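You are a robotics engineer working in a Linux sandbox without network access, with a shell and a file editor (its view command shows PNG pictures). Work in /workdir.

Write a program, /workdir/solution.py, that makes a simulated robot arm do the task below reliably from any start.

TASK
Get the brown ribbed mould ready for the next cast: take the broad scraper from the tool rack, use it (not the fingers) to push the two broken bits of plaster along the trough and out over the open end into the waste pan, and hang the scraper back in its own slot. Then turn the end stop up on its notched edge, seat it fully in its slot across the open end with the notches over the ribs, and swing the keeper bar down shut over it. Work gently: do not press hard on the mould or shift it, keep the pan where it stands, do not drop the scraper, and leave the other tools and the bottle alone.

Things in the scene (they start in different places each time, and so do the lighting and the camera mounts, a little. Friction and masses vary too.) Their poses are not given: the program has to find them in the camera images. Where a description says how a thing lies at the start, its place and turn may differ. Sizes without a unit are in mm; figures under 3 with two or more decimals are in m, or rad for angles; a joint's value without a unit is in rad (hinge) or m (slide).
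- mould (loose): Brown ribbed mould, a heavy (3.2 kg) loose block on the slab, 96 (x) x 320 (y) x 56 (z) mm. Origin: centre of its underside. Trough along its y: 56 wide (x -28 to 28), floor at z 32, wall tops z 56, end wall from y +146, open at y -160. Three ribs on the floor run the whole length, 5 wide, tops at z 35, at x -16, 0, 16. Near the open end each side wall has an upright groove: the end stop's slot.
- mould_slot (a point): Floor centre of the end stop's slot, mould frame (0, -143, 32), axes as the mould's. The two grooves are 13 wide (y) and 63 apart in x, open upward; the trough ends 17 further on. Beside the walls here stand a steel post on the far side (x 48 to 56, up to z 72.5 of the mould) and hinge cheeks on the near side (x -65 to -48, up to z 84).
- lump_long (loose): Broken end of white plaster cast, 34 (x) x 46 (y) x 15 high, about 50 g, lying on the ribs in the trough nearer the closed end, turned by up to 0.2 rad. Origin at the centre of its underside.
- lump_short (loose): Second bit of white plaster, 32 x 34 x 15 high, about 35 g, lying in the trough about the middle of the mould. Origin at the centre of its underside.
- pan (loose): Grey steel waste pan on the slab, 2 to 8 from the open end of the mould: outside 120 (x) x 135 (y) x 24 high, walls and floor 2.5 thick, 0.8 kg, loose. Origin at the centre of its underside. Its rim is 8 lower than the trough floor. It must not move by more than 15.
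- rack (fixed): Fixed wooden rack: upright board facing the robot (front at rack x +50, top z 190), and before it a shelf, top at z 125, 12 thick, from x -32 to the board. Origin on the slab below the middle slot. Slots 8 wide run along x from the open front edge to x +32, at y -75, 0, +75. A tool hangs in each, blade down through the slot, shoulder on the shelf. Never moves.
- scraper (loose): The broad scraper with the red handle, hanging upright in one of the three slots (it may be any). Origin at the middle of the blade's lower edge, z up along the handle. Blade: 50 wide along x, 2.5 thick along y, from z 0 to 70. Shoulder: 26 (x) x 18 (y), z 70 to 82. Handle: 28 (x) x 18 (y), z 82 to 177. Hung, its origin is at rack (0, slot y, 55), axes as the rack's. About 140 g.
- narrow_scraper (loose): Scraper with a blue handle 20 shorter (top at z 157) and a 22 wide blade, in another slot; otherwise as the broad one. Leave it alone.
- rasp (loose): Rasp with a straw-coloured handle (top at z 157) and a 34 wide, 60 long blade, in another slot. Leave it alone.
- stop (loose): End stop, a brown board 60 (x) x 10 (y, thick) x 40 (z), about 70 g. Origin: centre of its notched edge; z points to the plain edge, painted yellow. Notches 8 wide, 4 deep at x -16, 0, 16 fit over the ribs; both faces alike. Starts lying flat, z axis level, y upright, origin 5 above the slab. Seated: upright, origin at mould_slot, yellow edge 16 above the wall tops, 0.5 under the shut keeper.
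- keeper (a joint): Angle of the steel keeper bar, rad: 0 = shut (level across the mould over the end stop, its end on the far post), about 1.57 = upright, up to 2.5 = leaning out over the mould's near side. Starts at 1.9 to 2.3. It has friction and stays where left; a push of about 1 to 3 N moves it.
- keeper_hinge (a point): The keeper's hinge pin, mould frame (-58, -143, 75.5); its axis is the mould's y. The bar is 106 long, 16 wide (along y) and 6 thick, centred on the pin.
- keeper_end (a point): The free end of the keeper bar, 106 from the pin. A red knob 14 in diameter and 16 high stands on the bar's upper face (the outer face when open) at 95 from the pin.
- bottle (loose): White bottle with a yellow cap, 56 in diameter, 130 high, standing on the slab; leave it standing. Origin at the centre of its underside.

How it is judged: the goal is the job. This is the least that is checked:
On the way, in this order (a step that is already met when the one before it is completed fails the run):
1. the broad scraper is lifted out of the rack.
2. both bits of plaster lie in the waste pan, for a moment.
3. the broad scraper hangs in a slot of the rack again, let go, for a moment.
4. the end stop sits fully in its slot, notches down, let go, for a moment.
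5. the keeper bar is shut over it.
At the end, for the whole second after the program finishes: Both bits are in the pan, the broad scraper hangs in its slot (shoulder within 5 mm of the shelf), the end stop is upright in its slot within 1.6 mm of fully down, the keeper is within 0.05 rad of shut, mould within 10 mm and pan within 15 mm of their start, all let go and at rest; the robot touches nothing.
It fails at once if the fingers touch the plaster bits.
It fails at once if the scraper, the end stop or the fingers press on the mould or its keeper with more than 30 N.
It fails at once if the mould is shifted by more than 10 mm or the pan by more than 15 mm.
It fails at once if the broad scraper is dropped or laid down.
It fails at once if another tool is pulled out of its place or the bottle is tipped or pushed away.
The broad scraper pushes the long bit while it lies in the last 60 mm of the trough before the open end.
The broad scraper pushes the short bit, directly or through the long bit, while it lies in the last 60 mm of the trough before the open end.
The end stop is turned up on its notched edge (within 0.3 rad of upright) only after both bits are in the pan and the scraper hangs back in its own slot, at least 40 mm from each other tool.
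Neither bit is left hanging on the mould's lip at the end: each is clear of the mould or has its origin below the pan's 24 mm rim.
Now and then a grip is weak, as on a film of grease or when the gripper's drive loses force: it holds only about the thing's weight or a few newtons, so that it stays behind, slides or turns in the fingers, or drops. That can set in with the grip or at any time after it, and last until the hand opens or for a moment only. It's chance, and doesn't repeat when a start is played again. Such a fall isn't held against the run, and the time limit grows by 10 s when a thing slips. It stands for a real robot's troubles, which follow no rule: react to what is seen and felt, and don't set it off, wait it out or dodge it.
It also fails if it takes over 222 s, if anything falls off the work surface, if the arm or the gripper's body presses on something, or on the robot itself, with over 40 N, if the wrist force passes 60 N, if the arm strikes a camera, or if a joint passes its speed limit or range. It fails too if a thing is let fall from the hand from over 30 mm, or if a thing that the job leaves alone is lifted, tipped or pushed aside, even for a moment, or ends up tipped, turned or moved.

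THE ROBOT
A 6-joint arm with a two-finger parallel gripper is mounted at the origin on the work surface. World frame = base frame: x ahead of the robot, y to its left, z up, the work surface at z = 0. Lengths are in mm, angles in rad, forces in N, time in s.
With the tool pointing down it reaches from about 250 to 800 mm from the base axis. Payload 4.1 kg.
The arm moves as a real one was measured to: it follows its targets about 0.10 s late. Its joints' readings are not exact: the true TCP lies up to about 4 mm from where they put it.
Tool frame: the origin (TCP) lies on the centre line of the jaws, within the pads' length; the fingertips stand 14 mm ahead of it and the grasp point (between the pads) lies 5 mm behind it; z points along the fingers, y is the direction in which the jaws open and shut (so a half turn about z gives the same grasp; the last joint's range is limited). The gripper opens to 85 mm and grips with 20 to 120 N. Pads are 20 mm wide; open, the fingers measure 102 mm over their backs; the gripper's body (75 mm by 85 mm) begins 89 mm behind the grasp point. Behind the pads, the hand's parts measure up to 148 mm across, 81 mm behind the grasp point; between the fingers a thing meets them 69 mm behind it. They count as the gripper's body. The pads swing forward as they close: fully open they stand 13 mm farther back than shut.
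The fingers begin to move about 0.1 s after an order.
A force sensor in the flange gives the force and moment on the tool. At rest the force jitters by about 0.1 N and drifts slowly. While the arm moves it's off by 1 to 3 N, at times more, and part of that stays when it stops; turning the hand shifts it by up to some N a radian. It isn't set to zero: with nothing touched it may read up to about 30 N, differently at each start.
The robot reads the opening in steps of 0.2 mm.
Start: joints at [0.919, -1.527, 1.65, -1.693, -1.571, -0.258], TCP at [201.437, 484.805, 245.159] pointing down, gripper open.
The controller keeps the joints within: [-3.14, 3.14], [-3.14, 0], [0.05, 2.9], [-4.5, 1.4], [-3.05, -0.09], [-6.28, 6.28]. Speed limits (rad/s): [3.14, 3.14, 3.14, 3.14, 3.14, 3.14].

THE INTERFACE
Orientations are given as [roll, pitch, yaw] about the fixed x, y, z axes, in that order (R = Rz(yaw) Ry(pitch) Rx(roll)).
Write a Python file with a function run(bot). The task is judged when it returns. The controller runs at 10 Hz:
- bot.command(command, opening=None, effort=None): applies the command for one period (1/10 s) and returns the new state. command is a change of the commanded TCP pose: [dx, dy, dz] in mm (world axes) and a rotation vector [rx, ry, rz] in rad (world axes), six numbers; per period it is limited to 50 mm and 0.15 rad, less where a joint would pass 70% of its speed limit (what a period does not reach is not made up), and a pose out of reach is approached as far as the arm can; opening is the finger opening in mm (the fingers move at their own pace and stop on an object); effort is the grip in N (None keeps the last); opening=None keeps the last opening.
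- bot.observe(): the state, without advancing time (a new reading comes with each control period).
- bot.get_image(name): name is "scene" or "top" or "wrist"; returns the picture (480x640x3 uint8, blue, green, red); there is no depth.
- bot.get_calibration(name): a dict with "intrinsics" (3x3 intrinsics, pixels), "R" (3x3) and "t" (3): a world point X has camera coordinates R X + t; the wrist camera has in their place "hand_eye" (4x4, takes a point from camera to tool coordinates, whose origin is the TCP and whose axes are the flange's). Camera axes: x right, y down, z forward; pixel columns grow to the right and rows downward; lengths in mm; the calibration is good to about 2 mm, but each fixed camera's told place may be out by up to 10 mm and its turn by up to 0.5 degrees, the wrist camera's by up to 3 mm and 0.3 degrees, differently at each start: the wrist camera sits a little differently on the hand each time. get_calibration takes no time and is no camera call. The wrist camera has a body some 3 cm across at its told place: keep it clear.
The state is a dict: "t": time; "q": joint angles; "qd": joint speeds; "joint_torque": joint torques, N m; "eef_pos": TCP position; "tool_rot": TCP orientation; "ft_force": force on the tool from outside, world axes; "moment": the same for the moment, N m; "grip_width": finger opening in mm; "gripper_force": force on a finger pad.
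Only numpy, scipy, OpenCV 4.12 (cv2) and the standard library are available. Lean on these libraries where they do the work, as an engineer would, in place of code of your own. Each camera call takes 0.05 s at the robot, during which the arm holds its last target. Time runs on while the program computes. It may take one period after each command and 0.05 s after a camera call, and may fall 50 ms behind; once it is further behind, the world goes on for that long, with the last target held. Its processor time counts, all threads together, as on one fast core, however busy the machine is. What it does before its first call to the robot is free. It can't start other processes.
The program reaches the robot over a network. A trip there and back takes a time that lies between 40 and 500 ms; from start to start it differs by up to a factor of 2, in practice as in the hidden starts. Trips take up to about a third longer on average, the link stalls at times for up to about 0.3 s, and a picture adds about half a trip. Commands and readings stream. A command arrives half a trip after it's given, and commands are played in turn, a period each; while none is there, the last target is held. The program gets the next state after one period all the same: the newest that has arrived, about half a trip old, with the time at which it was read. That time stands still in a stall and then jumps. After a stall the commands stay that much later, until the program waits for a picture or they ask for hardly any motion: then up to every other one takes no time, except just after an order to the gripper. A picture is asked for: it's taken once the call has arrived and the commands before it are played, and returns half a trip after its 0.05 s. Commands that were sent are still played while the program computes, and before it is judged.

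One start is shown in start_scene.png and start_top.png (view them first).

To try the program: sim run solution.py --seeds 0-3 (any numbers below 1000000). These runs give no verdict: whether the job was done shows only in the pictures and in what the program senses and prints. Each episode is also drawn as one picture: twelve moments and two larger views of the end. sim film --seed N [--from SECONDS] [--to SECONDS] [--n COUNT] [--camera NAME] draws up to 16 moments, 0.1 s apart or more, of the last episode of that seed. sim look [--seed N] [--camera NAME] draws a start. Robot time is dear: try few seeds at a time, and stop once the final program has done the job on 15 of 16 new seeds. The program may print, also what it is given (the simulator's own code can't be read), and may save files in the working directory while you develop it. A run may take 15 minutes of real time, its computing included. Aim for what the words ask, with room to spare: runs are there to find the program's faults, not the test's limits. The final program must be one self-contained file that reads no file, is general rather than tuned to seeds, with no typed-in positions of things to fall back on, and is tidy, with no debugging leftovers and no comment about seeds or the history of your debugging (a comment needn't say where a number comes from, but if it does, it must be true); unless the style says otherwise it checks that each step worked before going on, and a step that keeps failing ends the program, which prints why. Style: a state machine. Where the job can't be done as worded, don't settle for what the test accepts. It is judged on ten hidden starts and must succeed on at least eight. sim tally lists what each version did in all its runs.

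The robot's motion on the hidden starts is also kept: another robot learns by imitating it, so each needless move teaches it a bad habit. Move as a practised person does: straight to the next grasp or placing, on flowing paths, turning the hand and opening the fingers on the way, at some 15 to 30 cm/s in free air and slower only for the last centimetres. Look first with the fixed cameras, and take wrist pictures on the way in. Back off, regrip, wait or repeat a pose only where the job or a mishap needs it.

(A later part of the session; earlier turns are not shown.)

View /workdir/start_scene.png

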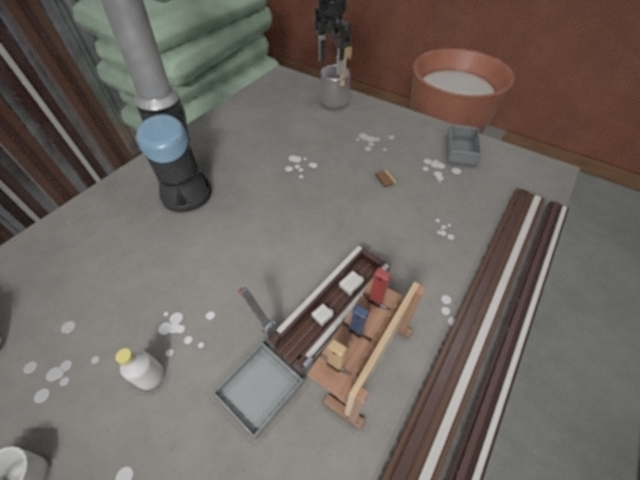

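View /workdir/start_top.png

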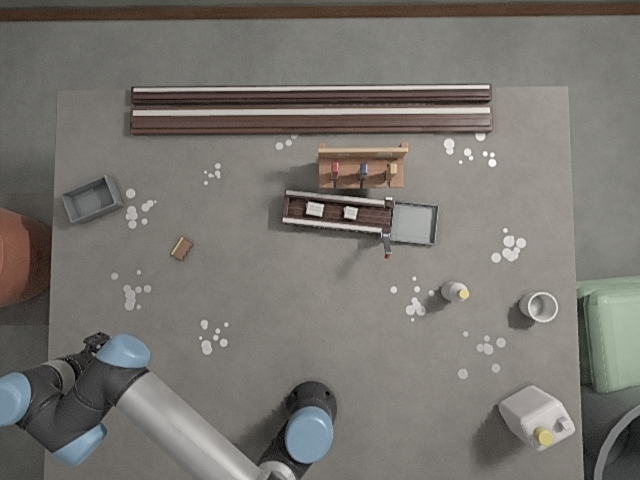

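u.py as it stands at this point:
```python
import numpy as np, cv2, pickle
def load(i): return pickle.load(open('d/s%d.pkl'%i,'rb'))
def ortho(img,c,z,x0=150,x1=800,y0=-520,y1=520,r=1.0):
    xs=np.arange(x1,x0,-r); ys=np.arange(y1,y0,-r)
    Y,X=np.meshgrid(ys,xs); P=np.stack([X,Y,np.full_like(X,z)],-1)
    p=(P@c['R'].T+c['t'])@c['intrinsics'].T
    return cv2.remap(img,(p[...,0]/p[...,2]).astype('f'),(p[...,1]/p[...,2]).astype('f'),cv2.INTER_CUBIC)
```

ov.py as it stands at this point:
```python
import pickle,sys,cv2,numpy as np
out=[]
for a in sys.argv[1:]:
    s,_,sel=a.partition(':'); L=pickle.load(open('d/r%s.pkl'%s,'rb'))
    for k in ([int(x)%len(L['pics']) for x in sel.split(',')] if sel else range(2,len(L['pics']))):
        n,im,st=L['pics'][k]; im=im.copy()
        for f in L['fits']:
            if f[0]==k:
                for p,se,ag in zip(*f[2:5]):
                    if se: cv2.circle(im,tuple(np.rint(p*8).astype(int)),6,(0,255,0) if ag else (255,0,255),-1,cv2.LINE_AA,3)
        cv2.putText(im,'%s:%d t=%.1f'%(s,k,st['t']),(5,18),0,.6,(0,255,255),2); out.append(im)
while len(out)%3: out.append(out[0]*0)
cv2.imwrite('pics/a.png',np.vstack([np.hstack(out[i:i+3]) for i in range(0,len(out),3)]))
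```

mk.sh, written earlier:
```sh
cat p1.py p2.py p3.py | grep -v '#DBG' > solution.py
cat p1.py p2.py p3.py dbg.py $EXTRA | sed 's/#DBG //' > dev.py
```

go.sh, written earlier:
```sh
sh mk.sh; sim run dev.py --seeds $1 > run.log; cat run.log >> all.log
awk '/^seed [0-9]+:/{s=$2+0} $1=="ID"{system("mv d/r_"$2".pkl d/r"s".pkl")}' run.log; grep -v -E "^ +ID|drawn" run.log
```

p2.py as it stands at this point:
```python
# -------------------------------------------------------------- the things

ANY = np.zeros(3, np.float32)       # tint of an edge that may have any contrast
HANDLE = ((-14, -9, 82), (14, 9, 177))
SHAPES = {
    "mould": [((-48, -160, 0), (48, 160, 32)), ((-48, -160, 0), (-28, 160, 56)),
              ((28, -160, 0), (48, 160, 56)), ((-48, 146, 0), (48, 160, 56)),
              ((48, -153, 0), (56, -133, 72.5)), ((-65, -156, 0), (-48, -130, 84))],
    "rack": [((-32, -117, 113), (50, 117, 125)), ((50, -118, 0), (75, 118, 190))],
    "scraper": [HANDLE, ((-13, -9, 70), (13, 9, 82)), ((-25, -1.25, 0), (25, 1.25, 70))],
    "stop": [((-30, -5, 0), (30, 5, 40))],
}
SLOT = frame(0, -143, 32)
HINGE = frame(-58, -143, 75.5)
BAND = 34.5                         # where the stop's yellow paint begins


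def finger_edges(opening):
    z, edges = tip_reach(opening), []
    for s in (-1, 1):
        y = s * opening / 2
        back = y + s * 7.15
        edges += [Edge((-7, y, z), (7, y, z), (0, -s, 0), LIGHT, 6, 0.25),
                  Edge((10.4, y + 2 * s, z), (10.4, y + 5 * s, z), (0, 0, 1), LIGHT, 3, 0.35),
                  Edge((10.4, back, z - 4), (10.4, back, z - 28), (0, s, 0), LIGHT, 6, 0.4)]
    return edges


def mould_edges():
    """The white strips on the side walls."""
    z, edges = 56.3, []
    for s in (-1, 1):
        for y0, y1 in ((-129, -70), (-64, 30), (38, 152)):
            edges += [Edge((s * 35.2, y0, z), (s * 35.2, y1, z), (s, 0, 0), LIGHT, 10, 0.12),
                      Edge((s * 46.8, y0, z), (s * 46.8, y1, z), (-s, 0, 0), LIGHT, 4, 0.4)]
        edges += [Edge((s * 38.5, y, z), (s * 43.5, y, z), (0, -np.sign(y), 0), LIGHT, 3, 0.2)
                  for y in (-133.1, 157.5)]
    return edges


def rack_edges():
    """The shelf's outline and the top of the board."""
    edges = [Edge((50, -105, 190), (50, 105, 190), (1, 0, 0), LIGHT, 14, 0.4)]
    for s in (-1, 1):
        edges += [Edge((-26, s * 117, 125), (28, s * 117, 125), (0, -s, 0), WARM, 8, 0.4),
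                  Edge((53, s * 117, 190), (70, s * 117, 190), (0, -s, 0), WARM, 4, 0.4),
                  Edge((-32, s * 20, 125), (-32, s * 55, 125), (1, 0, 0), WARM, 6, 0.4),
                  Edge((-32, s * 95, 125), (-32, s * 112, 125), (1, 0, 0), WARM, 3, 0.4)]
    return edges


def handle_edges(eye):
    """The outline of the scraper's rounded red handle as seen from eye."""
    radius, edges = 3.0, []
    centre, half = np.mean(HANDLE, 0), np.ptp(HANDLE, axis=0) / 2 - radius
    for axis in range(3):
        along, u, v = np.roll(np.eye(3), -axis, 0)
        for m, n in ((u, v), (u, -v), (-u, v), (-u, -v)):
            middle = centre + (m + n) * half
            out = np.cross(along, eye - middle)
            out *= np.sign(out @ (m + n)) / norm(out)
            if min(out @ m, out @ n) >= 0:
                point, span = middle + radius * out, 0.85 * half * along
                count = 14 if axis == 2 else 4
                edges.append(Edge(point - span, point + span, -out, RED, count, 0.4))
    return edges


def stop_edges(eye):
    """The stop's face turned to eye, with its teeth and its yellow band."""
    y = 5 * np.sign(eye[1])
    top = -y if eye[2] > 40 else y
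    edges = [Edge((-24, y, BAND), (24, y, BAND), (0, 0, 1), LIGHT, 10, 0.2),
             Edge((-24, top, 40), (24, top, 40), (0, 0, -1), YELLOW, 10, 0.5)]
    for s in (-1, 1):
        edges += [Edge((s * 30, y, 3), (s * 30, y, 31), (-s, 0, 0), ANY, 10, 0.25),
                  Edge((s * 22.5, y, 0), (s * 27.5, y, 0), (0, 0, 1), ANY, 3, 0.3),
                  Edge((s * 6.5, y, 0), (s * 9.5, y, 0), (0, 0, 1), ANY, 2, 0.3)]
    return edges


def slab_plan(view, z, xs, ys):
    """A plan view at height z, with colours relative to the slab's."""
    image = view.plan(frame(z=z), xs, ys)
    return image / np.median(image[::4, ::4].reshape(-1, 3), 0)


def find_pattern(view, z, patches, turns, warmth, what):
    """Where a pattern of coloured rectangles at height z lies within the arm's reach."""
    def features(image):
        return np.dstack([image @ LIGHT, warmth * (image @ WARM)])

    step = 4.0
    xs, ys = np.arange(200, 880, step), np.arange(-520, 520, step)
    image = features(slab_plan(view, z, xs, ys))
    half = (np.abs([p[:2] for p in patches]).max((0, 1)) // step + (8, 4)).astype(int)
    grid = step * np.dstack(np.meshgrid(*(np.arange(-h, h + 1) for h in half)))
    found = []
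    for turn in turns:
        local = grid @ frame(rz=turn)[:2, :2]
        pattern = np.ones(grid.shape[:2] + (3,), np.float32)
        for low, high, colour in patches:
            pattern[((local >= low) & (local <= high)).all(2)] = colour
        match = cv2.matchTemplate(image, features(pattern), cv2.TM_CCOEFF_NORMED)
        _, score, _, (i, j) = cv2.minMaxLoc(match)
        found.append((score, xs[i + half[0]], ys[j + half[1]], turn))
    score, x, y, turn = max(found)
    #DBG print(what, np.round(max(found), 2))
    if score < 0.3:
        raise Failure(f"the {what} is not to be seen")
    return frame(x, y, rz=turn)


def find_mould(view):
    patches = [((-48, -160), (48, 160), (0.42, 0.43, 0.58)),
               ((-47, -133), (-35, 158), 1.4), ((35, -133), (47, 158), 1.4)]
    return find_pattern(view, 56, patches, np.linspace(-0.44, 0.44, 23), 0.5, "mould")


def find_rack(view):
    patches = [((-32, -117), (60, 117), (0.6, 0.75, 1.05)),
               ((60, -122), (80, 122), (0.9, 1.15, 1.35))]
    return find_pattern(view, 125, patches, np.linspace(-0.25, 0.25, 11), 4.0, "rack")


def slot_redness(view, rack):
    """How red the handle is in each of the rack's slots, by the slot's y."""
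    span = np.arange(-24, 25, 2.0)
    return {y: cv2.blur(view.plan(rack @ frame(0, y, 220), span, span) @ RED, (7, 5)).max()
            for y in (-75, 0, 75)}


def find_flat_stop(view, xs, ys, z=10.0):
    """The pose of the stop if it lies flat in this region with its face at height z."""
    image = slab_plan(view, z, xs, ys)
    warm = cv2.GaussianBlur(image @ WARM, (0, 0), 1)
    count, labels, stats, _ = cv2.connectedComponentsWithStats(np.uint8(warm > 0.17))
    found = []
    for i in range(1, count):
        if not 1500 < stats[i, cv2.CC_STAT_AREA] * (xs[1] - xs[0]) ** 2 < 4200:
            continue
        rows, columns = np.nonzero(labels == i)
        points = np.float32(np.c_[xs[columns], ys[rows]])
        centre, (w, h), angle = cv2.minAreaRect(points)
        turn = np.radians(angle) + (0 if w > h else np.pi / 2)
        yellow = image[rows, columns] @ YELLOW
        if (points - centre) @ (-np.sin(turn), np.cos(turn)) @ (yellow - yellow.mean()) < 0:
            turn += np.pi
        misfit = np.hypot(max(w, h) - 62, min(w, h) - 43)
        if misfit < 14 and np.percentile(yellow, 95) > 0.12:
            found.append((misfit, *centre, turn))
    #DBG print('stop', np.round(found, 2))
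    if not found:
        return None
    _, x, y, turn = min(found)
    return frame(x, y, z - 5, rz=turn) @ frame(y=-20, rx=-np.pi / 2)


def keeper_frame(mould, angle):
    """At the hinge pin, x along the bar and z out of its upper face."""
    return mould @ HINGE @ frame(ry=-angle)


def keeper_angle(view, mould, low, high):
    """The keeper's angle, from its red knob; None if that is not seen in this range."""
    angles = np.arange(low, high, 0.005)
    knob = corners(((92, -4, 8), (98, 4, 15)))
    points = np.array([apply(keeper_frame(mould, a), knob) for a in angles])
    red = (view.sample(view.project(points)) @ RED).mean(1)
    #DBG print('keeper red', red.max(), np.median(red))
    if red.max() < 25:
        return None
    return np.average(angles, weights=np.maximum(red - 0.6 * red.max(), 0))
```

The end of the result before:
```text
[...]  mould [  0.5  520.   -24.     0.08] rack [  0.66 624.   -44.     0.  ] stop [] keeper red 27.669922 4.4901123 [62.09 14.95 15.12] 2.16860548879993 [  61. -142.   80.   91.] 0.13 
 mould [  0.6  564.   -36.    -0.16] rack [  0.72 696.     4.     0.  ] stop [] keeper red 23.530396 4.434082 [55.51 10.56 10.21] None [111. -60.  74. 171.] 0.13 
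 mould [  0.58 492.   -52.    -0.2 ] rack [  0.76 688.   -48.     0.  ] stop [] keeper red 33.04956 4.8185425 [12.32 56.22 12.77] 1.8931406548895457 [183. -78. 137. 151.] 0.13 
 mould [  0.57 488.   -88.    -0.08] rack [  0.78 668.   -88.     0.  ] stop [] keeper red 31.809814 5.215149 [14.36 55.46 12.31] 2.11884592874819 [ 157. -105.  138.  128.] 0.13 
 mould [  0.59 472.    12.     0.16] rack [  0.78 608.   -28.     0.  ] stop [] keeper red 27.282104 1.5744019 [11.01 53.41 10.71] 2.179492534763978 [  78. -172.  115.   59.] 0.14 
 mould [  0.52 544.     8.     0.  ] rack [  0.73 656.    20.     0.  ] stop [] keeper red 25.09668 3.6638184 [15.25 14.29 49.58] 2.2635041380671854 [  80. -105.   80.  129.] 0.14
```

```bash
cd /workdir; sed -i 's/z=294,/z=294.53,/' p1.py; python3 - <<'E'
s=open('p2.py').read()
s=s.replace("if misfit < 14 and np.percentile(yellow, 95) > 0.12:","if misfit < 14:").replace("red.max() < 25","red.max() < 14").replace("yellow = image[rows, columns] @ YELLOW","yellow = image[rows, columns] @ (YELLOW + WARM / 2)")
open('p2.py','w').write(s)
E
sh mk.sh; OMP_NUM_THREADS=1 python3 -c "
from dev import *; from u import load; import time
for i in range(28):
  D=load(i); c=D['top_c']; E=np.eye(4); E[:3,:3]=c['R']; E[:3,3]=c['t']; t=time.time(); top=View(D['top'].astype('f'),c['intrinsics'],inv(E))
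  find_flat_stop(top,np.arange(150,780,2.),np.arange(-600,600,2.))
" | paste - - - -; sh go.sh 1; python3 ov.py 1
```

View /workdir/pics/a.png

```text
stop [[  4.07 435.69 397.46   0.59]]	stop [[  5.49 411.49 389.45   0.63]]	stop [[  3.57 395.7  330.29   0.61]]	stop [[  4.06 436.32 360.88   5.67]]
stop [[  8.39 452.37 442.29   6.17]]	stop [[  4.52 492.15 332.77   6.09]]	stop []	stop [[  5.11 478.8  385.6    5.82]]
stop [[  1.25 465.32 340.21   5.74]]	stop [[ 10.44 742.   -22.     6.28]	 [  0.44 473.37 382.01   0.36]]	stop [[  7.16 432.59 358.51   0.09]]
stop [[  1.28 465.93 325.17   0.38]]	stop [[  5.45 511.2  382.6    5.96]]	stop [[  9.42 532.76 436.94   0.24]]	stop [[  5.29 463.38 401.99   0.56]]
stop [[  8.52 500.9  366.7    5.96]]	stop [[  7.28 361.39 418.86   0.55]]	stop [[  7.22 471.4  405.2    5.96]]	stop [[  4.5  475.9  350.24   0.4 ]]
stop [[  6.71 446.14 302.33   6.07]]	stop [[  4.33 493.51 322.82   0.07]]	stop []	stop [[  5.31 465.57 321.59   0.17]]
stop [[  3.23 441.88 374.08   0.55]]	stop [[  4.48 523.4  399.2    5.96]]	stop [[ 10.37 401.6  331.8    0.46]]	stop [[  5.11 422.1  386.7    0.32]]
stop [[  2.26 520.41 382.84   5.76]]			
seed 1: ran (28.39 s, 0.19 s of it while the program computed)
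  peaks (forces smoothed over 0.04 s; joint_speed as a share of its limit): {'wrist_N': 7.69, 'joint_speed': 0.46}
  printed:
    mould [  0.61 508.    60.     0.2 ]
    rack [   0.82  664.   -104.      0.  ]
    stop [[  6.06 411.24 389.17   0.63]]
    keeper red 36.08081 -0.14331055
    {-75: np.float32(16.58962), 0: np.float32(17.904129), 75: np.float32(60.626144)} 2.0051305709459983
      fit 0.6 hand 30/30 d [0. 0. 0. 0. 0. 0.] sd [0. 0. 0.] res 0.46 J 
      fit 3.8 rack 43/51 d [12.69 -6.62  0.    0.    0.   13.56] sd [1.54 1.7  0.  ] res 0.23 J 
      fit 3.8 scraper 36/44 d [-0.42 -0.4  -0.07 -2.46  9.   55.8 ] sd [1.24 1.16 0.3 ] res 0.43 J 
    True True 28.086346685886383 17.595
    True
      fit 7.6 scraper 13/15 d [ -0.04  -0.02 -10.06   1.29 -47.69   0.13] sd [0.5  0.18 3.82] res 0.27 J 
      fit 7.6 mould 92/92 d [-4.25 -0.84  0.    0.    0.   -0.33] sd [1.43 1.   0.  ] res 0.08 J [ 0.89  0.2  -5.01  5.62  3.88  4.26]
    True
      fit 13.4 scraper 14/15 d [-0.01  0.02 -1.83 -0.94 -5.37  0.1 ] sd [0.5  0.18 2.94] res 0.24 J 
      fit 13.4 mould 78/78 d [-2.2  -0.82  0.    0.    0.   -3.89] sd [0.54 0.91 0.  ] res 0.10 J [ 1.28 -0.92 -3.29  8.79  2.09  7.39]
    True
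      fit 14.8 scraper 7/15 d [ 0.   -0.    0.28  0.15  1.39 -0.21] sd [0.5  0.18 2.79] res 0.32 J 
      fit 14.8 rack 43/51 d [ 0.28 -0.2   0.    0.    0.   -0.07] sd [0.48 1.08 0.  ] res 0.30 J 
    True
    stop [[  1.68 417.99 377.4    0.63]]
      fit 20.6 stop 28/30 d [-0.5   0.   -2.44  0.    3.19  0.  ] sd [0.65 0.   0.92] res 0.10 J 
    True False 56.304 43.71442526578903
      fit 22.3 stop 20/22 d [-0.35  0.34  0.12  2.36 -0.4  -3.52] sd [0.12 0.56 0.29] res 0.11 J 
    True
      fit 25.2 mould 32/32 d [-0.94 -0.89  0.    0.    0.   -0.77] sd [0.33 0.8  0.  ] res 0.14 J [ 2.45 -0.8  -3.07  9.02 -0.88  9.05]
      fit 25.2 stop 16/22 d [ 0.02  0.17 -0.22  2.08  1.55  1.93] sd [0.11 0.51 0.26] res 0.41 J 
      fit 26.1 mould 14/14 d [-0.2   0.16  0.    0.    0.    0.5 ] sd [0.31 0.79 0.  ] res 0.17 J [ 2.27 -2.27 -1.7   8.7  -0.42  8.41]
      fit 26.1 stop 13/22 d [ 0.05  0.12 -0.14 -1.23 -0.28  0.1 ] sd [0.1  0.46 0.23] res 0.34 J 
    Traceback (most recent call last):
      File "/workdir/dev.py", line 719, in run
        try: _run(Spy(bot))
             ~~~~^^^^^^^^^^
      File "/workdir/dev.py", line 685, in run
        assert arm.move(Via(B(25.2),20),Via(B(22.5),2),Via(B(1.2),25),guard=4); arm.release(68)
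               ~~~~~~~~^^^^^^^^^^^^^^^^^^^^^^^^^^^^^^^^^^^^^^^^^^^^^^^^^^^^^^^
    AssertionError
    
1 run
```

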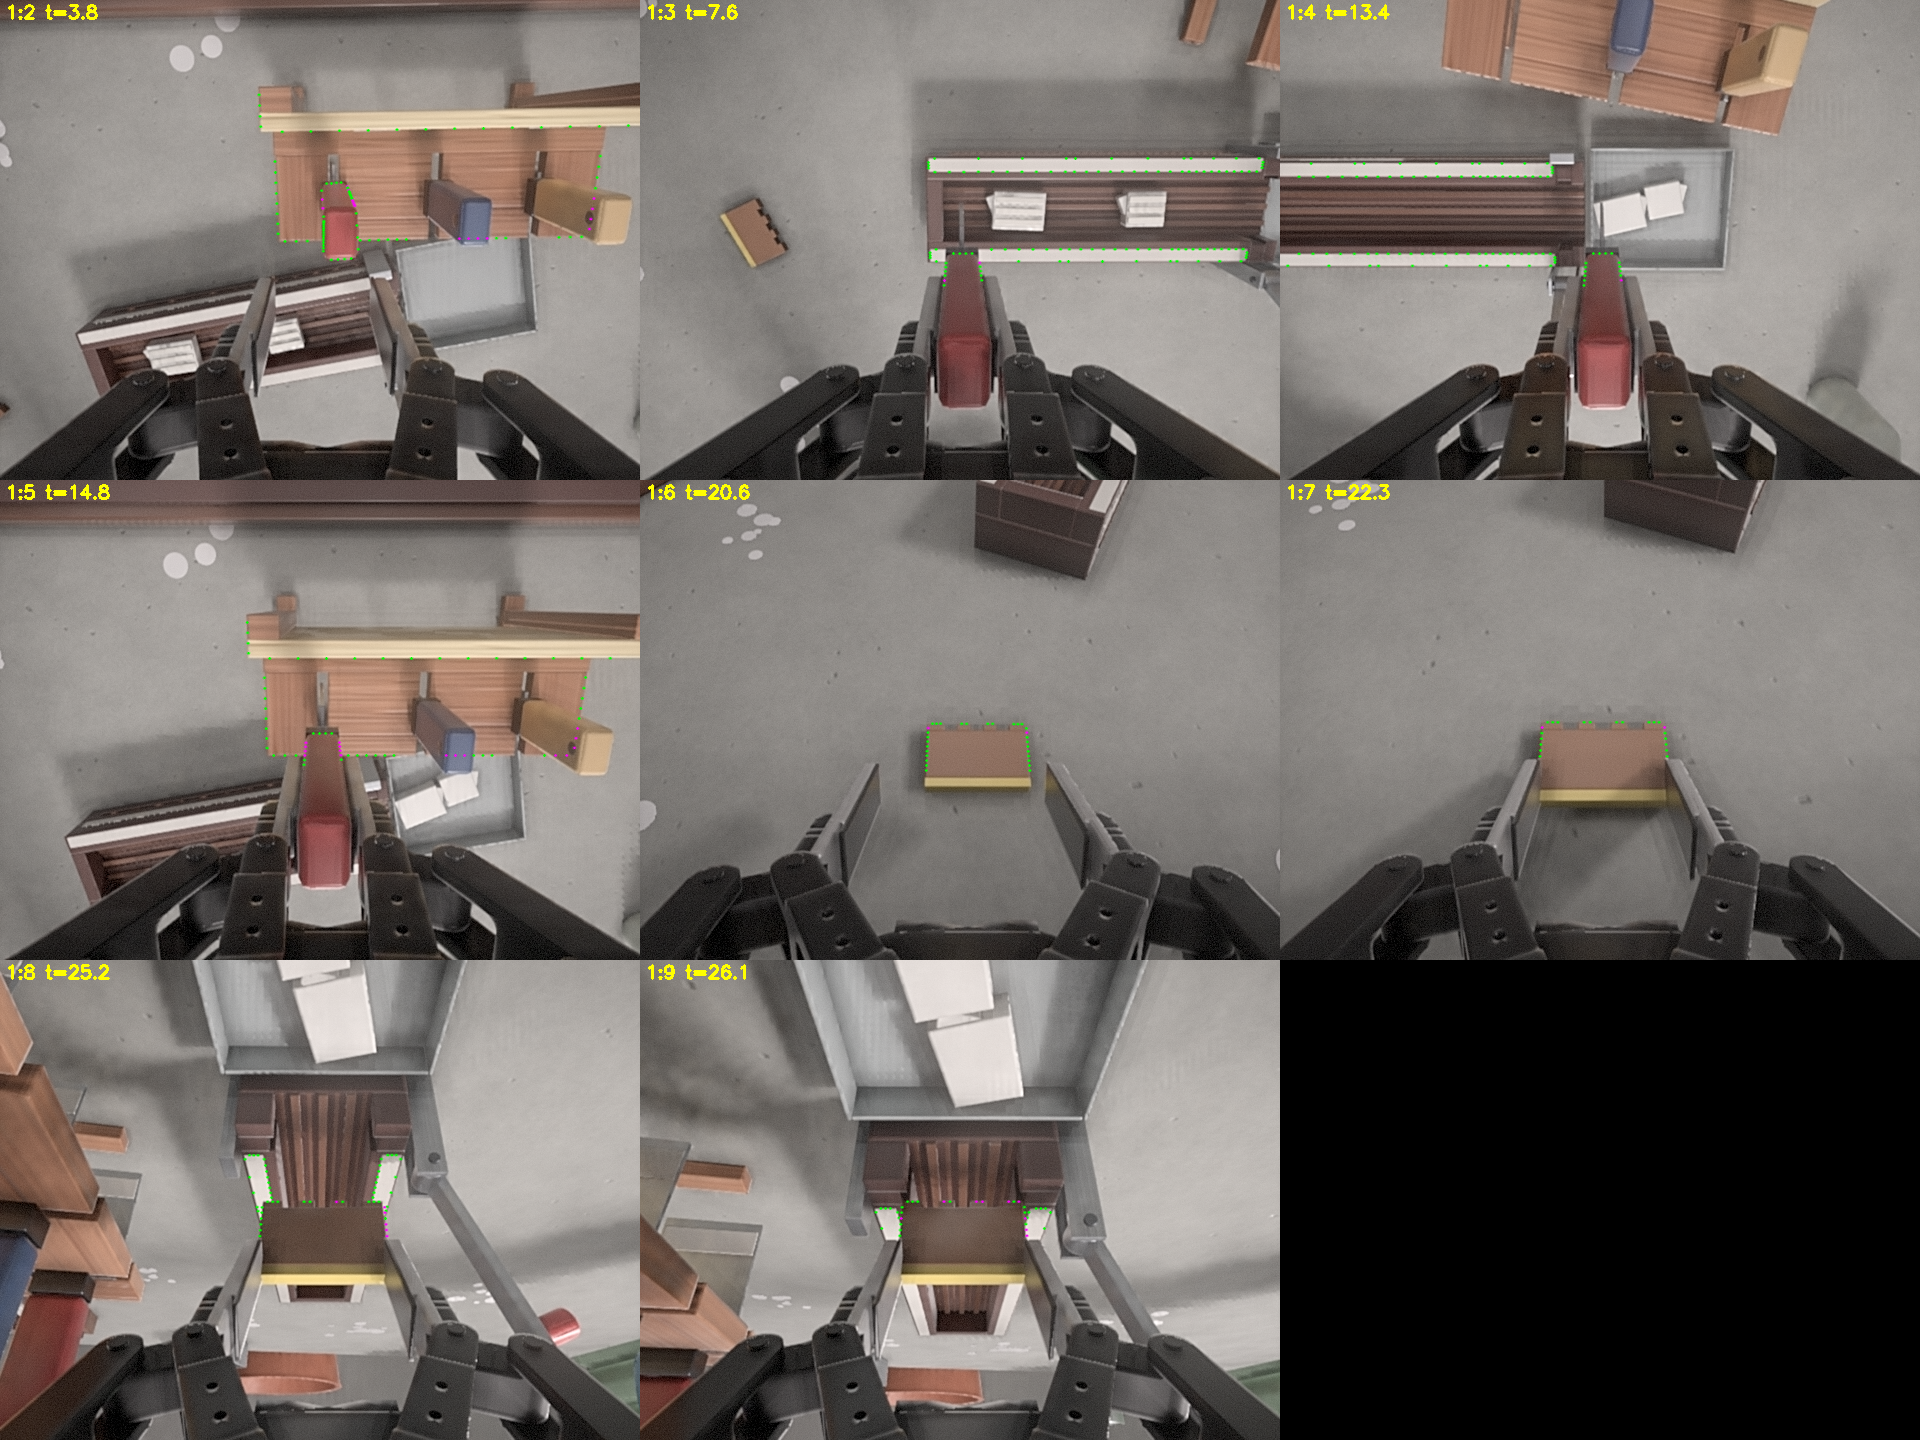

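```bash
cd /workdir; cat > st.py <<'E'
import pickle,sys,numpy as np
np.set_printoptions(precision=2,suppress=True,linewidth=200)
L=pickle.load(open('d/r%s.pkl'%sys.argv[1],'rb'))
for c,o,s in L['st'][::int(sys.argv[4]) if len(sys.argv)>4 else 1]:
    if float(sys.argv[2])<=s['t']<=float(sys.argv[3]): print('%.2f'%s['t'],np.array(c[:3]).round(1),o or '',s['eef_pos'].round(1),s['ft_force'].round(1),(s['moment']*1e3).round(),'%.1f %.0f'%(s['grip_width'],s['gripper_force']))
E
python3 st.py 1 4.5 17 2; python3 st.py 1 21 22.6; python3 st.py 1 26 29; python3 -c "
import pickle,cv2,numpy as np
L=pickle.load(open('d/r1.pkl','rb')); z=lambda k,y:cv2.resize(L['pics'][k][1][y:y+220,220:420],None,fx=3,fy=3,interpolation=cv2.INTER_CUBIC)
cv2.imwrite('pics/a.png',np.vstack([np.hstack([z(2,100),z(3,195),z(5,195)]),np.hstack([z(7,170),z(8,170),z(9,170)])]))"; sim film --seed 1 --from 26.4 --to 28.3 --n 6 --camera wrist
```

View /workdir/pics/a.png

```text
4.57 [ -0.    0.  -11.3]  [676.9 -38.2 213.8] [ -1.1 -11.   -4.4] [ -32.   67. -176.] 44.1 0
4.77 [-0.   0.  -2.9]  [676.8 -38.1 192. ] [ -1.6 -10.9  -4.8] [ -29.   77. -178.] 44.1 0
4.97 [0. 0. 0.]  [676.7 -38.1 180.7] [ -1.8 -11.6  -5.3] [ -30.   83. -194.] 44.1 0
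5.17 [0. 0. 0.]  [676.8 -38.1 180.2] [ -2.3 -11.5  -4.9] [-134.   55. -188.] 17.6 28
5.37 [ 0.  -0.   3.2]  [676.8 -38.1 180.2] [ -1.5 -11.   -3.6] [ -23.   31. -190.] 17.6 28
5.56 [ 0.  -0.  15.7]  [676.6 -38.1 183.9] [ -1.1 -11.2  -7.3] [ -28.   87. -188.] 17.6 28
5.77 [-3.4 -0.  18.8]  [676.7 -38.1 210. ] [ -1.9 -10.9  -7.5] [ -33.   84. -185.] 17.6 28
5.97 [-21.7  -0.2   2. ]  [671.5 -38.3 246.2] [ -1.6 -11.2  -6. ] [ -39.  -76. -185.] 17.6 28
6.16 [-14.2   8.6  -0.1]  [640.7 -38.5 260. ] [ -0.7 -10.9  -6.5] [ -35.   59. -179.] 17.6 28
6.37 [-13.1  23.4  -0.3]  [604.9 -27.1 260.8] [ -2.2 -12.7  -7.1] [-227.  161. -200.] 17.6 28
6.57 [-13.4  24.   -0.3]  [580.2  13.7 260.1] [ -1.7 -11.2  -6.3] [ -55.   68. -196.] 17.6 28
6.76 [-13.4  24.   -0.3]  [554.6  59.6 259.5] [ -1.1 -11.8  -5.8] [ -37.   84. -193.] 17.6 28
6.97 [-10.7  19.2  -0.3]  [526.6 109.6 258.9] [ -1.9 -11.   -5.7] [ -28.   91. -188.] 17.6 28
7.17 [-4.1  7.3 -0.1]  [503.3 151.1 258.4] [ -1.8 -10.2  -6.8] [  55.  150. -195.] 17.6 28
7.37 [0. 0. 0.]  [491.3 172.2 258.1] [ -1.6 -11.5  -5.8] [  22.  121. -200.] 17.6 28
7.82 [  0.3   1.  -10.1]  [488.9 176.7 257.3] [ -1.4 -11.6  -5.3] [ -49.   85. -197.] 17.6 28
8.02 [  0.4   1.8 -17. ]  [489.5 178.1 243.2] [ -1.3 -11.   -4.6] [ -55.   81. -191.] 17.6 28
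8.22 [ 0.1  0.3 -6.2]  [490.  181.1 213.5] [ -1.1 -10.7  -7.9] [ -33.   98. -183.] 17.6 28
8.43 [-0.   0.1 -6. ]  [490.2 182.4 194.7] [ -1.4 -11.5  -6.3] [ -42.   84. -187.] 17.6 28
8.62 [-0. -0. -6.]  [490.2 182.7 182.6] [ -1.  -11.   -5.9] [ -48.   82. -189.] 17.6 28
8.82 [ 1.7 -8.3 -1.6]  [490.2 182.5 171.2] [ -1.3 -11.8  -5.8] [ -23.   73. -198.] 17.6 28
9.03 [ 1.9 -9.8 -0. ]  [492.1 172.9 163.9] [ -1.2 -11.4  -7. ] [  -7.   95. -193.] 17.6 28
9.22 [ 1.9 -9.8 -0. ]  [496.  153.8 163.8] [ -0.5 -10.7  -6.3] [ -42.   93. -181.] 17.6 28
9.42 [ 1.9 -9.8 -0. ]  [499.7 135.1 163.8] [ -1.4 -10.7  -6.6] [  -9.   93. -186.] 17.6 28
9.62 [ 1.9 -9.8  0. ]  [503.8 114.7 163.8] [ -1.2 -11.4  -5.8] [  -9.   88. -185.] 17.6 28
9.82 [ 2.2 -9.8 -0. ]  [507.7  95.2 163.8] [ -0.8 -10.9  -6.2] [  -6.   91. -186.] 17.6 28
10.03 [ 1.9 -9.8 -0. ]  [511.8  75.6 163.8] [ -1.1 -11.   -6.2] [  -7.   83. -184.] 17.6 28
10.22 [ 1.8 -9.7 -0. ]  [515.6  56.1 163.6] [ -1.2 -11.1  -6.4] [  25.  105. -186.] 17.6 28
10.43 [ 1.9 -9.8 -0. ]  [519.3  36.6 163.6] [ -1.3 -10.7  -5.9] [  16.   94. -186.] 17.6 28
10.61 [ 2.  -9.8 -0. ]  [522.8  18.7 163.5] [ -0.5 -11.1  -6.9] [   9.  104. -180.] 17.6 28
10.82 [ 2.  -9.8 -0. ]  [526.9  -1.7 163.5] [ -1.6 -10.2  -6.5] [  14.   97. -182.] 17.6 28
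11.02 [ 1.6 -8.1 -0. ]  [530.8 -21.2 163.5] [ -1.3 -10.8  -6.2] [  22.   98. -183.] 17.6 28
11.22 [ 1.2 -5.9 -0. ]  [534.4 -39.4 163.5] [ -1.5 -11.3  -6.4] [ -32.   87. -196.] 17.6 28
11.43 [ 1.2 -5.9 -0. ]  [536.8 -51.6 163.5] [ -1.  -11.1  -6.8] [ -22.   84. -189.] 17.6 28
11.62 [ 1.2 -5.9 -0. ]  [539.2 -63.3 163.5] [ -1.4 -11.3  -6.7] [ -18.   93. -188.] 17.6 28
11.82 [ 1.2 -5.9 -0. ]  [541.5 -75.  163.5] [ -1.2 -11.1  -6.2] [ -16.   93. -188.] 17.6 28
12.03 [ 1.2 -5.9 -0. ]  [543.9 -86.8 163.5] [ -0.7 -11.4  -6.3] [  -7.   93. -189.] 17.6 28
12.22 [ 1.2 -5.9 -0. ]  [546.2 -98.5 163.5] [ -1.6 -10.6  -5.6] [ -54.   80. -177.] 17.6 28
12.43 [ 1.1 -5.6  1.2]  [ 548.6 -110.2  163.5] [ -1.4 -11.2  -5.7] [ -48.   79. -184.] 17.6 28
12.62 [ 0.  -0.  15.7]  [ 550.6 -120.9  166.1] [ -1.1 -11.2  -7.3] [-113.   88. -181.] 17.6 28
12.82 [ 0.1 -0.  19.9]  [ 551.3 -123.4  189.7] [ -1.1 -11.4  -6.9] [ -50.   88. -191.] 17.6 28
13.03 [ 0.  -0.   9.6]  [ 551.7 -123.6  227.9] [ -1.8 -11.   -5.8] [ -53.   92. -191.] 17.6 28
13.22 [ 0. -0.  0.]  [ 551.7 -123.7  253. ] [ -0.7 -11.3  -5.8] [ -47.   85. -194.] 17.6 28
13.62 [ 5.1  7.8 -0.2]  [ 552.  -122.9  257.5] [ -0.9 -11.7  -6.6] [ -91.  117. -182.] 17.6 28
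13.81 [11.5 16.9  0.7]  [ 558.6 -113.1  257.4] [ -1.3 -12.7  -6.7] [-147.  146. -191.] 17.6 28
14.03 [16.9 17.5  0.7]  [580.1 -81.7 258.7] [ -2.2 -12.5  -6.9] [-123.  140. -190.] 17.6 28
14.22 [20.3  0.7 -0. ]  [612.5 -46.7 260.4] [ -2.9 -10.5  -4.9] [ 110.  169. -183.] 17.6 28
14.43 [ 8.7  0.1 -0. ]  [652.2 -37.5 260.4] [ -1.1 -11.   -6.8] [  -9.   14. -187.] 17.6 28
14.62 [0. 0. 0.]  [673.3 -37.  260. ] [ -1.4 -10.8  -6.6] [ -38.  -22. -183.] 17.6 28
15.01 [-0.  -0.  -8.8]  [677.9 -37.  259.5] [ -1.9 -11.7  -5.8] [ -47.   88. -187.] 17.6 28
15.22 [ -0.2   0.  -11.3]  [677.8 -37.  247. ] [ -2.1 -11.1  -6.4] [ -41.   79. -188.] 17.6 28
15.42 [ -0.2  -0.  -10.5]  [677.3 -37.  224.8] [ -1.2 -11.5  -5.3] [ -35.   91. -181.] 17.6 28
15.61 [-0.1 -0.1 -2.8]  [676.7 -37.  204.4] [ -1.9 -11.2  -7.1] [ -37.   93. -187.] 17.6 28
15.81 [-0.1 -0.1 -2.8]  [676.6 -37.2 196.8] [ -1.6 -10.8  -6.3] [ -34.   93. -178.] 17.6 28
16.02 [-0.  -0.  -2.9]  [676.5 -37.4 190.9] [ -1.9 -11.3  -5.7] [ -38.   81. -194.] 17.6 28
16.22 [-0.  0. -0.] 44 [676.4 -37.5 185.2] [ -2.  -11.4  -6. ] [ -38.   81. -180.] 17.6 28
16.42 [0. 0. 0.]  [676.4 -37.5 182.1] [ -1.6 -11.2  -4.8] [ -42.   92. -189.] 24.6 0
16.62 [-0.1  0.  10.2]  [676.4 -37.5 182.1] [ -1.7 -11.   -4.9] [ -33.   97. -191.] 44.1 0
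16.82 [ 0.1 -0.  19.6]  [676.3 -37.5 191.7] [ -2.1 -10.7  -6.5] [ -33.  104. -183.] 44.1 0
21.05 [ 1.8 -6.5 -8.7]  [404.8 407.1  51.4] [-4.  -7.6 -6.3] [1122.  685.  -90.] 73.9 0
21.14 [ 1.2 -4.2 -6.8]  [406.5 401.3  43.8] [-4.1 -7.4 -7.4] [1135.  705.  -89.] 73.9 0
21.25 [ 0.4 -1.4 -3.6]  [408.3 394.8  34.8] [-4.3 -7.8 -7.4] [1121.  697. -114.] 73.9 0
21.34 [ 0.1 -0.5 -3.6]  [409.3 390.9  28.8] [-4.2 -7.8 -7.1] [1122.  713. -114.] 73.9 0
21.45 [-0.  -0.  -3.7]  [409.9 389.   24.2] [-4.1 -7.7 -6.4] [1111.  694.  -98.] 73.9 0
21.55 [-0.  -0.  -2.4]  [410.1 388.4  20.5] [-3.9 -7.2 -6.2] [1118.  704.  -93.] 73.9 0
21.64 [ 0. -0.  0.]  [410.1 388.3  17.4] [-3.9 -7.5 -6.4] [1130.  711. -100.] 73.9 0
21.74 [ 0. -0.  0.]  [410.  388.2  15. ] [-4.4 -7.7 -6.8] [1146.  715. -102.] 73.9 0
21.84 [0. 0. 0.]  [410.  388.2  14.5] [-4.  -7.4 -6.6] [1127.  699.  -84.] 61.9 0
21.94 [0. 0. 0.]  [410.4 388.4  15.1] [-4.7 -7.7 -0.3] [  56.  149. -157.] 56.3 44
22.04 [0. 0. 0.]  [410.4 388.4  15.1] [-4.6 -7.3 -0.6] [  79.  160. -157.] 56.3 44
22.14 [0. 0. 0.]  [410.4 388.4  15.1] [-4.7 -7.3 -0.6] [  79.  162. -164.] 56.3 44
22.44 [0.  0.  3.1]  [410.4 388.4  15.1] [-4.5 -7.4 -0.5] [  84.  165. -163.] 56.3 44
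22.54 [ 0.1  0.1 10.1]  [410.1 388.3  15.5] [-4.2 -7.4 -7.6] [1312.  841. -118.] 56.3 43
26.24 [ 0.  -0.2 -1.7]  [ 545.6 -102.1   95.6] [-2.6 -9.8 -5.3] [-1446.  -216.    12.] 55.7 49
26.34 [-0.  -0.2 -1.4]  [ 545.6 -102.2   95.2] [-2.5 -9.4 -5. ] [-1426.  -209.    10.] 55.7 49
26.44 [-0.1 -0.2 -0.2]  [ 545.6 -102.3   93.9] [-2.8 -9.7 -5.2] [-1450.  -217.     6.] 55.7 49
26.53 [-0.1 -0.2 -0.2]  [ 545.6 -102.5   92.8] [ -3. -10.  -5.] [-1369.  -208.     1.] 55.7 49
26.64 [-0.1 -0.2 -0.2]  [ 545.5 -102.7   92.4] [-2.6 -9.9 -2.6] [-976. -159.  -13.] 55.7 49
26.73 [-0.  -0.2 -0.2]  [ 545.5 -102.9   92.2] [-2.4 -9.9 -1.9] [-810. -190.  -77.] 55.7 49
26.80 [-0.  -0.1 -0.2]  [ 545.5 -103.    92.1] [ -2.4 -10.   -1.2] [-698. -210. -116.] 55.7 49
26.80 [-0.   0.   0.8]  [ 545.5 -103.    92.1] [ -2.4 -10.   -1.2] [-698. -210. -116.] 55.7 49
picture: /workdir/pics/part_0_1.png
```

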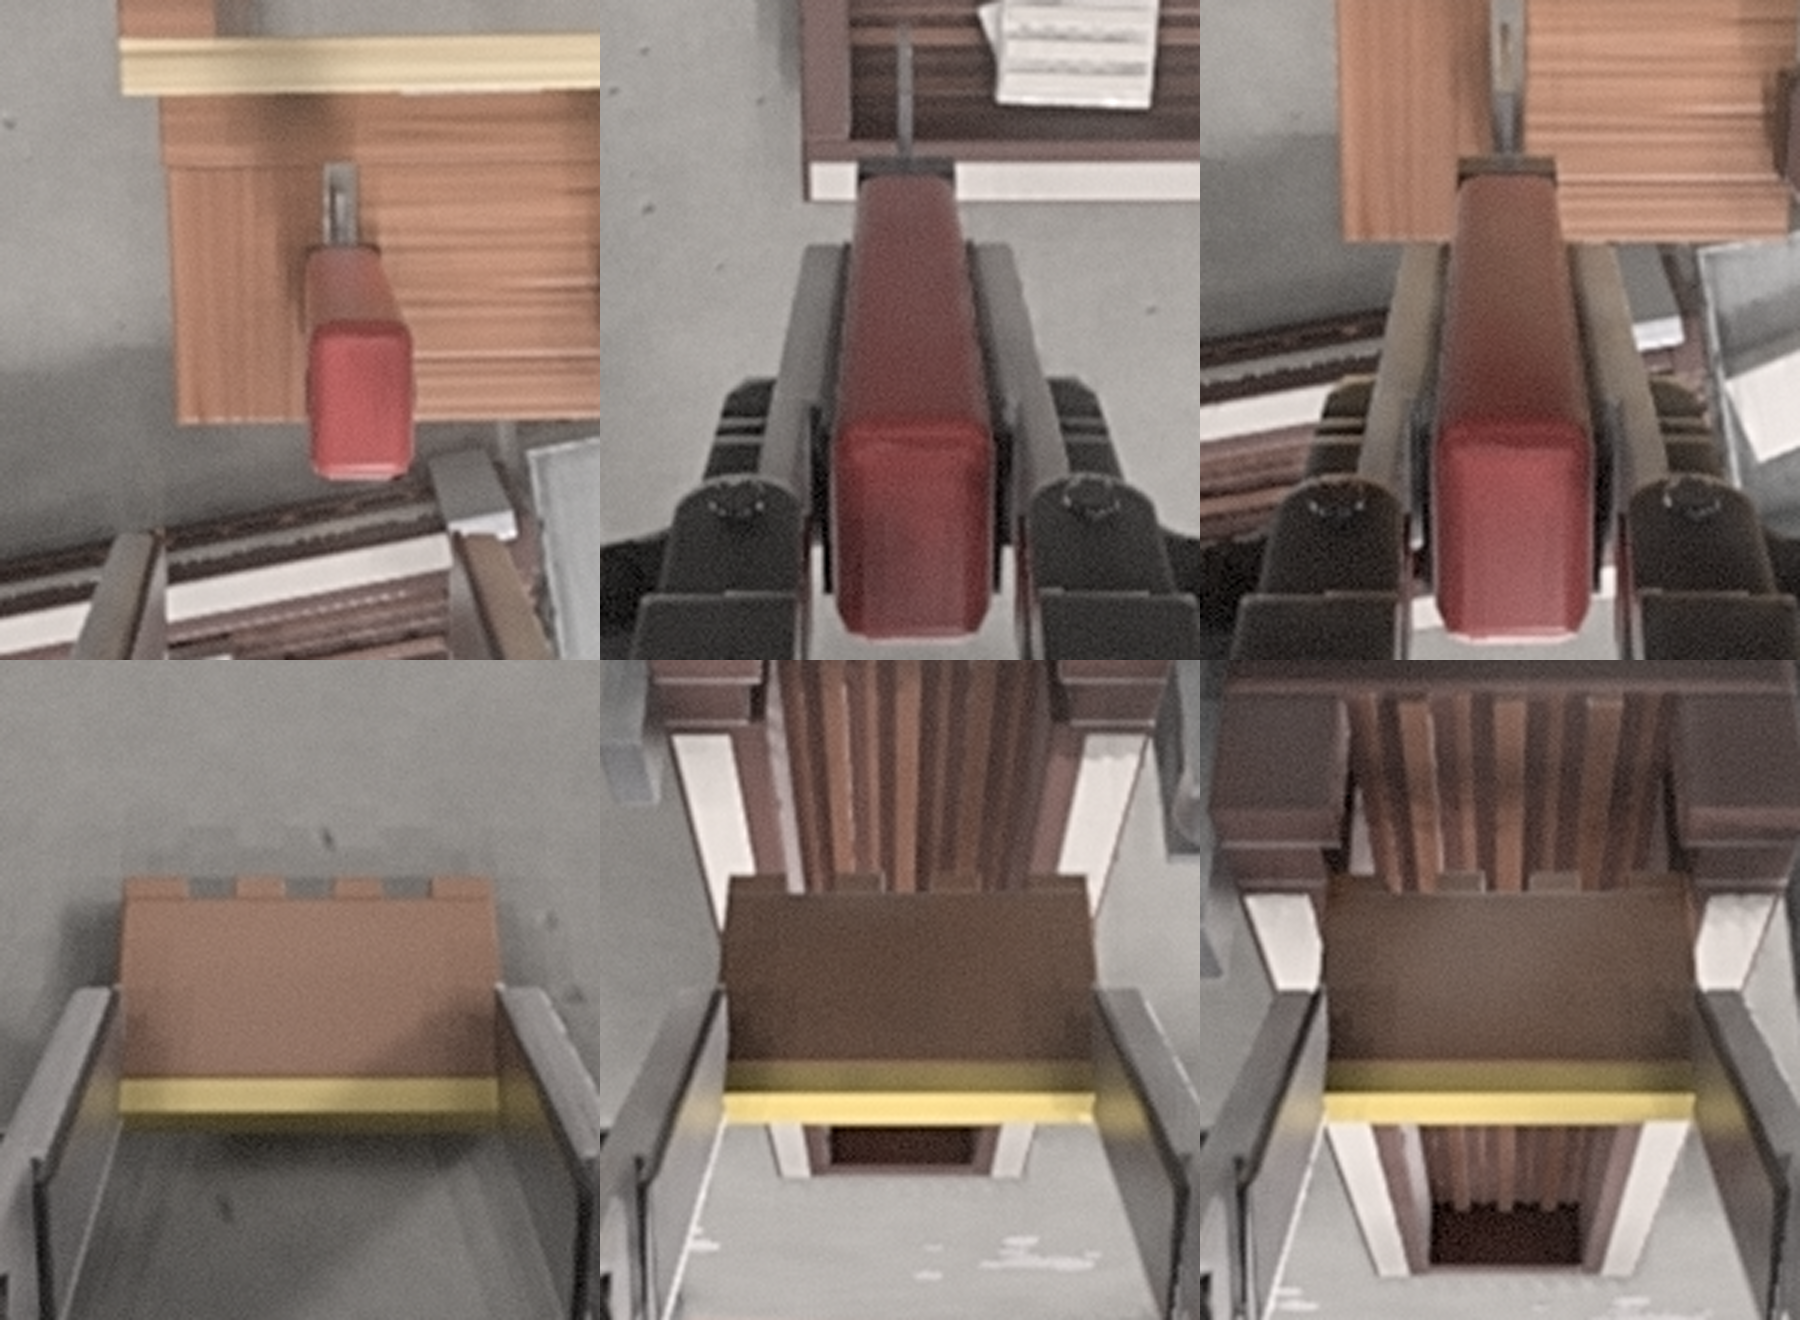

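```bash
cd /workdir; python3 st.py 1 22.4 25.3 2; cat > o1.py <<'E'
from dev import *
from scipy.optimize import least_squares
import sys
L=pickle.load(open('d/r%s.pkl'%sys.argv[1],'rb')); K=L['wrist']['intrinsics']
def edges():
    y=-5
    E=[Edge((-24,y,BAND),(24,y,BAND),(0,0,1),LIGHT,10,.2),Edge((-24,y,40),(24,y,40),(0,0,1),ANY,10,.2),Edge((-24,5,40),(24,5,40),(0,0,1),ANY,10,.2)]
    for s in (-1,1): E+=[Edge((s*30,y,2),(s*30,y,16),(-s,0,0),ANY,8,.2),Edge((s*30,y,18),(s*30,y,32),(-s,0,0),ANY,8,.2),Edge((s*30,y,36.5),(s*30,y,38),(-s,0,0),ANY,2,.2),Edge((s*22.5,y,0),(s*27.5,y,0),(0,0,1),ANY,3,.2),Edge((s*14.5,y,4),(s*17.5,y,4),(0,0,1),ANY,2,.2)]
    return E
for gam in (1,2.2):
 for f in L['fits']:
    if f[1]!='stop': continue
    im=L['pics'][f[0]][1].astype('f'); v=View(128*(im/128)**gam,K,f[8]); o=Outline(edges()); x=np.zeros(6)
    for R in (7,5,3,2,2):
        px,n,sl=o.slopes(v,f[9]@frame(*x),R); pk=sl[:,1:-1].argmax(1)+1; a,b,c=(sl[np.arange(len(pk)),pk+k] for k in (-1,0,1))
        d=(px*n).sum(1)+(pk+np.clip((a-c)/(2*(a-2*b+c)-1e-9),-1,1))/2-R
        res=lambda x:d-(v.project(apply(f[9]@frame(*x),o.points))*n).sum(1)
        x=least_squares(lambda x:np.r_[res(x)/.2,x/[5,5,5,.3,.02,.02]],x,loss='cauchy',x_scale=[5,5,5,.3,.02,.02]).x
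    print(f[0],x*[1,1,1,1e3,1e3,1e3],np.array([np.median(res(x)[o.edge==k]) for k in range(13)]))
E
python3 o1.py 1; python3 -c "
from dev import *
L=pickle.load(open('d/r1.pkl','rb'))
for f in L['fits']:
  if f[1]!='stop': print(f[0],f[1],np.array([np.median(f[5][(f[7]==k)&f[6]]) for k in range(f[7].max()+1)]))
" 2>/dev/null; sim film --seed 1 --from 21.7 --to 24.7 --n 16 --camera wrist
```

```text
22.44 [0.  0.  3.1]  [410.4 388.4  15.1] [-4.5 -7.4 -0.5] [  84.  165. -163.] 56.3 44
22.63 [ 0.  -0.1 15.7]  [409.9 388.1  18.6] [-4.4 -8.  -8.5] [1346.  867. -101.] 56.3 43
22.84 [  1.7 -13.4  13.2]  [410.2 387.4  44.1] [-4.2 -6.3 -8. ] [1374.  849.  -71.] 56.3 43
23.04 [  3.7 -23.8  13.4]  [413.  368.   74.3] [-4.4 -6.  -8.3] [1313.  767.  -50.] 56.3 43
23.24 [  4.5 -24.4  12. ]  [420.2 323.8 100.4] [-3.9 -7.4 -6.5] [867. 556. -79.] 56.3 43
23.43 [  7.1 -25.8   6.9]  [428.3 277.4 124.3] [-3.9 -6.5 -6. ] [494. 388. -80.] 56.3 43
23.64 [  9.1 -26.    2.1]  [441.3 224.6 141.2] [-4.7 -7.7 -6.2] [ 95. 229. -83.] 56.3 43
23.84 [  9.8 -25.8  -0.5]  [458.4 173.1 147.7] [-3.7 -8.5 -5.5] [-266.  100.  -60.] 56.3 43
24.04 [  9.1 -26.1  -0.6]  [478.  121.6 148.2] [-2.7 -7.7 -5.7] [-633.  -33.  -50.] 55.7 49
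24.24 [  8.1 -26.4  -1.2]  [496.7  69.5 147.4] [-2.6 -9.1 -5. ] [-897. -112.  -37.] 55.7 49
24.44 [  7.1 -26.6  -1.7]  [513.5  16.9 145.5] [-2.4 -9.  -5.1] [-1116.  -170.   -31.] 55.7 49
24.62 [  5.6 -21.3  -1.5]  [527.1 -31.7 142.8] [-3.3 -8.6 -6.5] [-1262.  -194.   -10.] 55.7 49
24.84 [ 2.4 -9.1 -0.6]  [540.3 -82.4 139.2] [-3.  -9.8 -5.4] [-1472.  -229.    -2.] 55.7 49
25.04 [-0. -0. -0.]  [ 546.4 -106.6  137.3] [ -2.6 -10.1  -5.3] [-1527.  -249.    10.] 55.7 49
6 [  0.04  -0.41   0.45 -28.77  -2.54  -2.  ] [ 0.45 -0.08  0.03  0.15  0.03 -0.15 -0.51  0.88  0.11 -0.04 -1.1  -0.64  1.11]
7 [ -0.05  -0.15   0.01 -24.43   4.41   7.04] [ 0.76 -0.13  0.07  0.1  -0.02  1.07 -0.21  0.81  0.02 -0.14  0.04 -0.1   0.77]
8 [ 0.22  2.96 -1.32 99.45  9.29 17.27] [ 0.15 -0.1   0.8   0.29 -0.13  1.9  -0.16 -0.84  0.02 -0.04 -0.49 -0.16 -0.09]
9 [  0.15   0.79   0.22 126.85 -15.05 -35.43] [ 0.23 -0.15  0.02 -0.19  0.56 -0.94 -1.67 -1.79 -0.07 -0.4  -0.42 -0.09  0.16]
6 [-0.11  0.84  0.48  6.17  2.02  6.87] [ 0.77 -0.02 -0.09  0.01  0.01 -0.03 -1.33  0.25 -0.   -0.01 -0.82 -1.44  0.49]
7 [-0.1   0.4  -0.06 -9.71  6.19 15.13] [ 1.17 -0.01 -0.01  0.04 -0.12  0.97 -0.29  0.71  0.01 -0.23  0.03 -0.69  0.52]
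8 [  0.23   2.07  -0.87 100.34   5.34   9.64] [ 0.11 -0.09  0.3   0.42 -0.4   2.21 -0.32 -0.8   0.05  0.06 -0.73 -0.14 -0.16]
9 [  0.11   0.62  -0.1  106.92   9.74  20.63] [ 0.25 -0.13  0.05 -0.6  -0.32 -0.02 -0.41 -1.13 -0.03  0.83 -0.4  -0.14  0.12]
1 hand [-0.19  0.19 -0.54 -0.65  0.4  -0.69]
2 rack [-0.06  0.06   nan  0.44  0.08  0.74 -0.33 -0.16  0.23]
2 scraper [ 0.2   0.06  0.04 -0.06  0.91  0.48]
3 scraper [  nan   nan   nan -0.05  0.27  0.43]
3 mould [-0.16  0.   -0.09 -0.05 -0.03 -0.3  -0.05 -0.04 -0.18 -0.07 -0.07 -0.12 -0.02 -0.16  0.06  0.06]
4 scraper [  nan   nan   nan -0.16 -0.21  0.98]
4 mould [ 0.11 -0.11 -0.03 -0.01 -0.01  0.1  -0.07   nan -0.13 -0.28  0.03 -0.34  0.3  -0.37  0.03   nan]
5 scraper [  nan   nan   nan -0.17  0.07 -1.05]
5 rack [ 0.15 -0.72   nan  0.08 -0.3   0.66 -0.39 -0.32  0.04]
8 mould [ 0.15 -0.01   nan -0.02   nan   nan -0.11   nan  0.22  0.04   nan -0.09   nan   nan -0.07   nan]
9 mould [ 0.17  0.2    nan   nan   nan   nan -0.18   nan  0.25  0.02   nan   nan   nan   nan -0.15   nan]
picture: /workdir/pics/part_1_1.png
```

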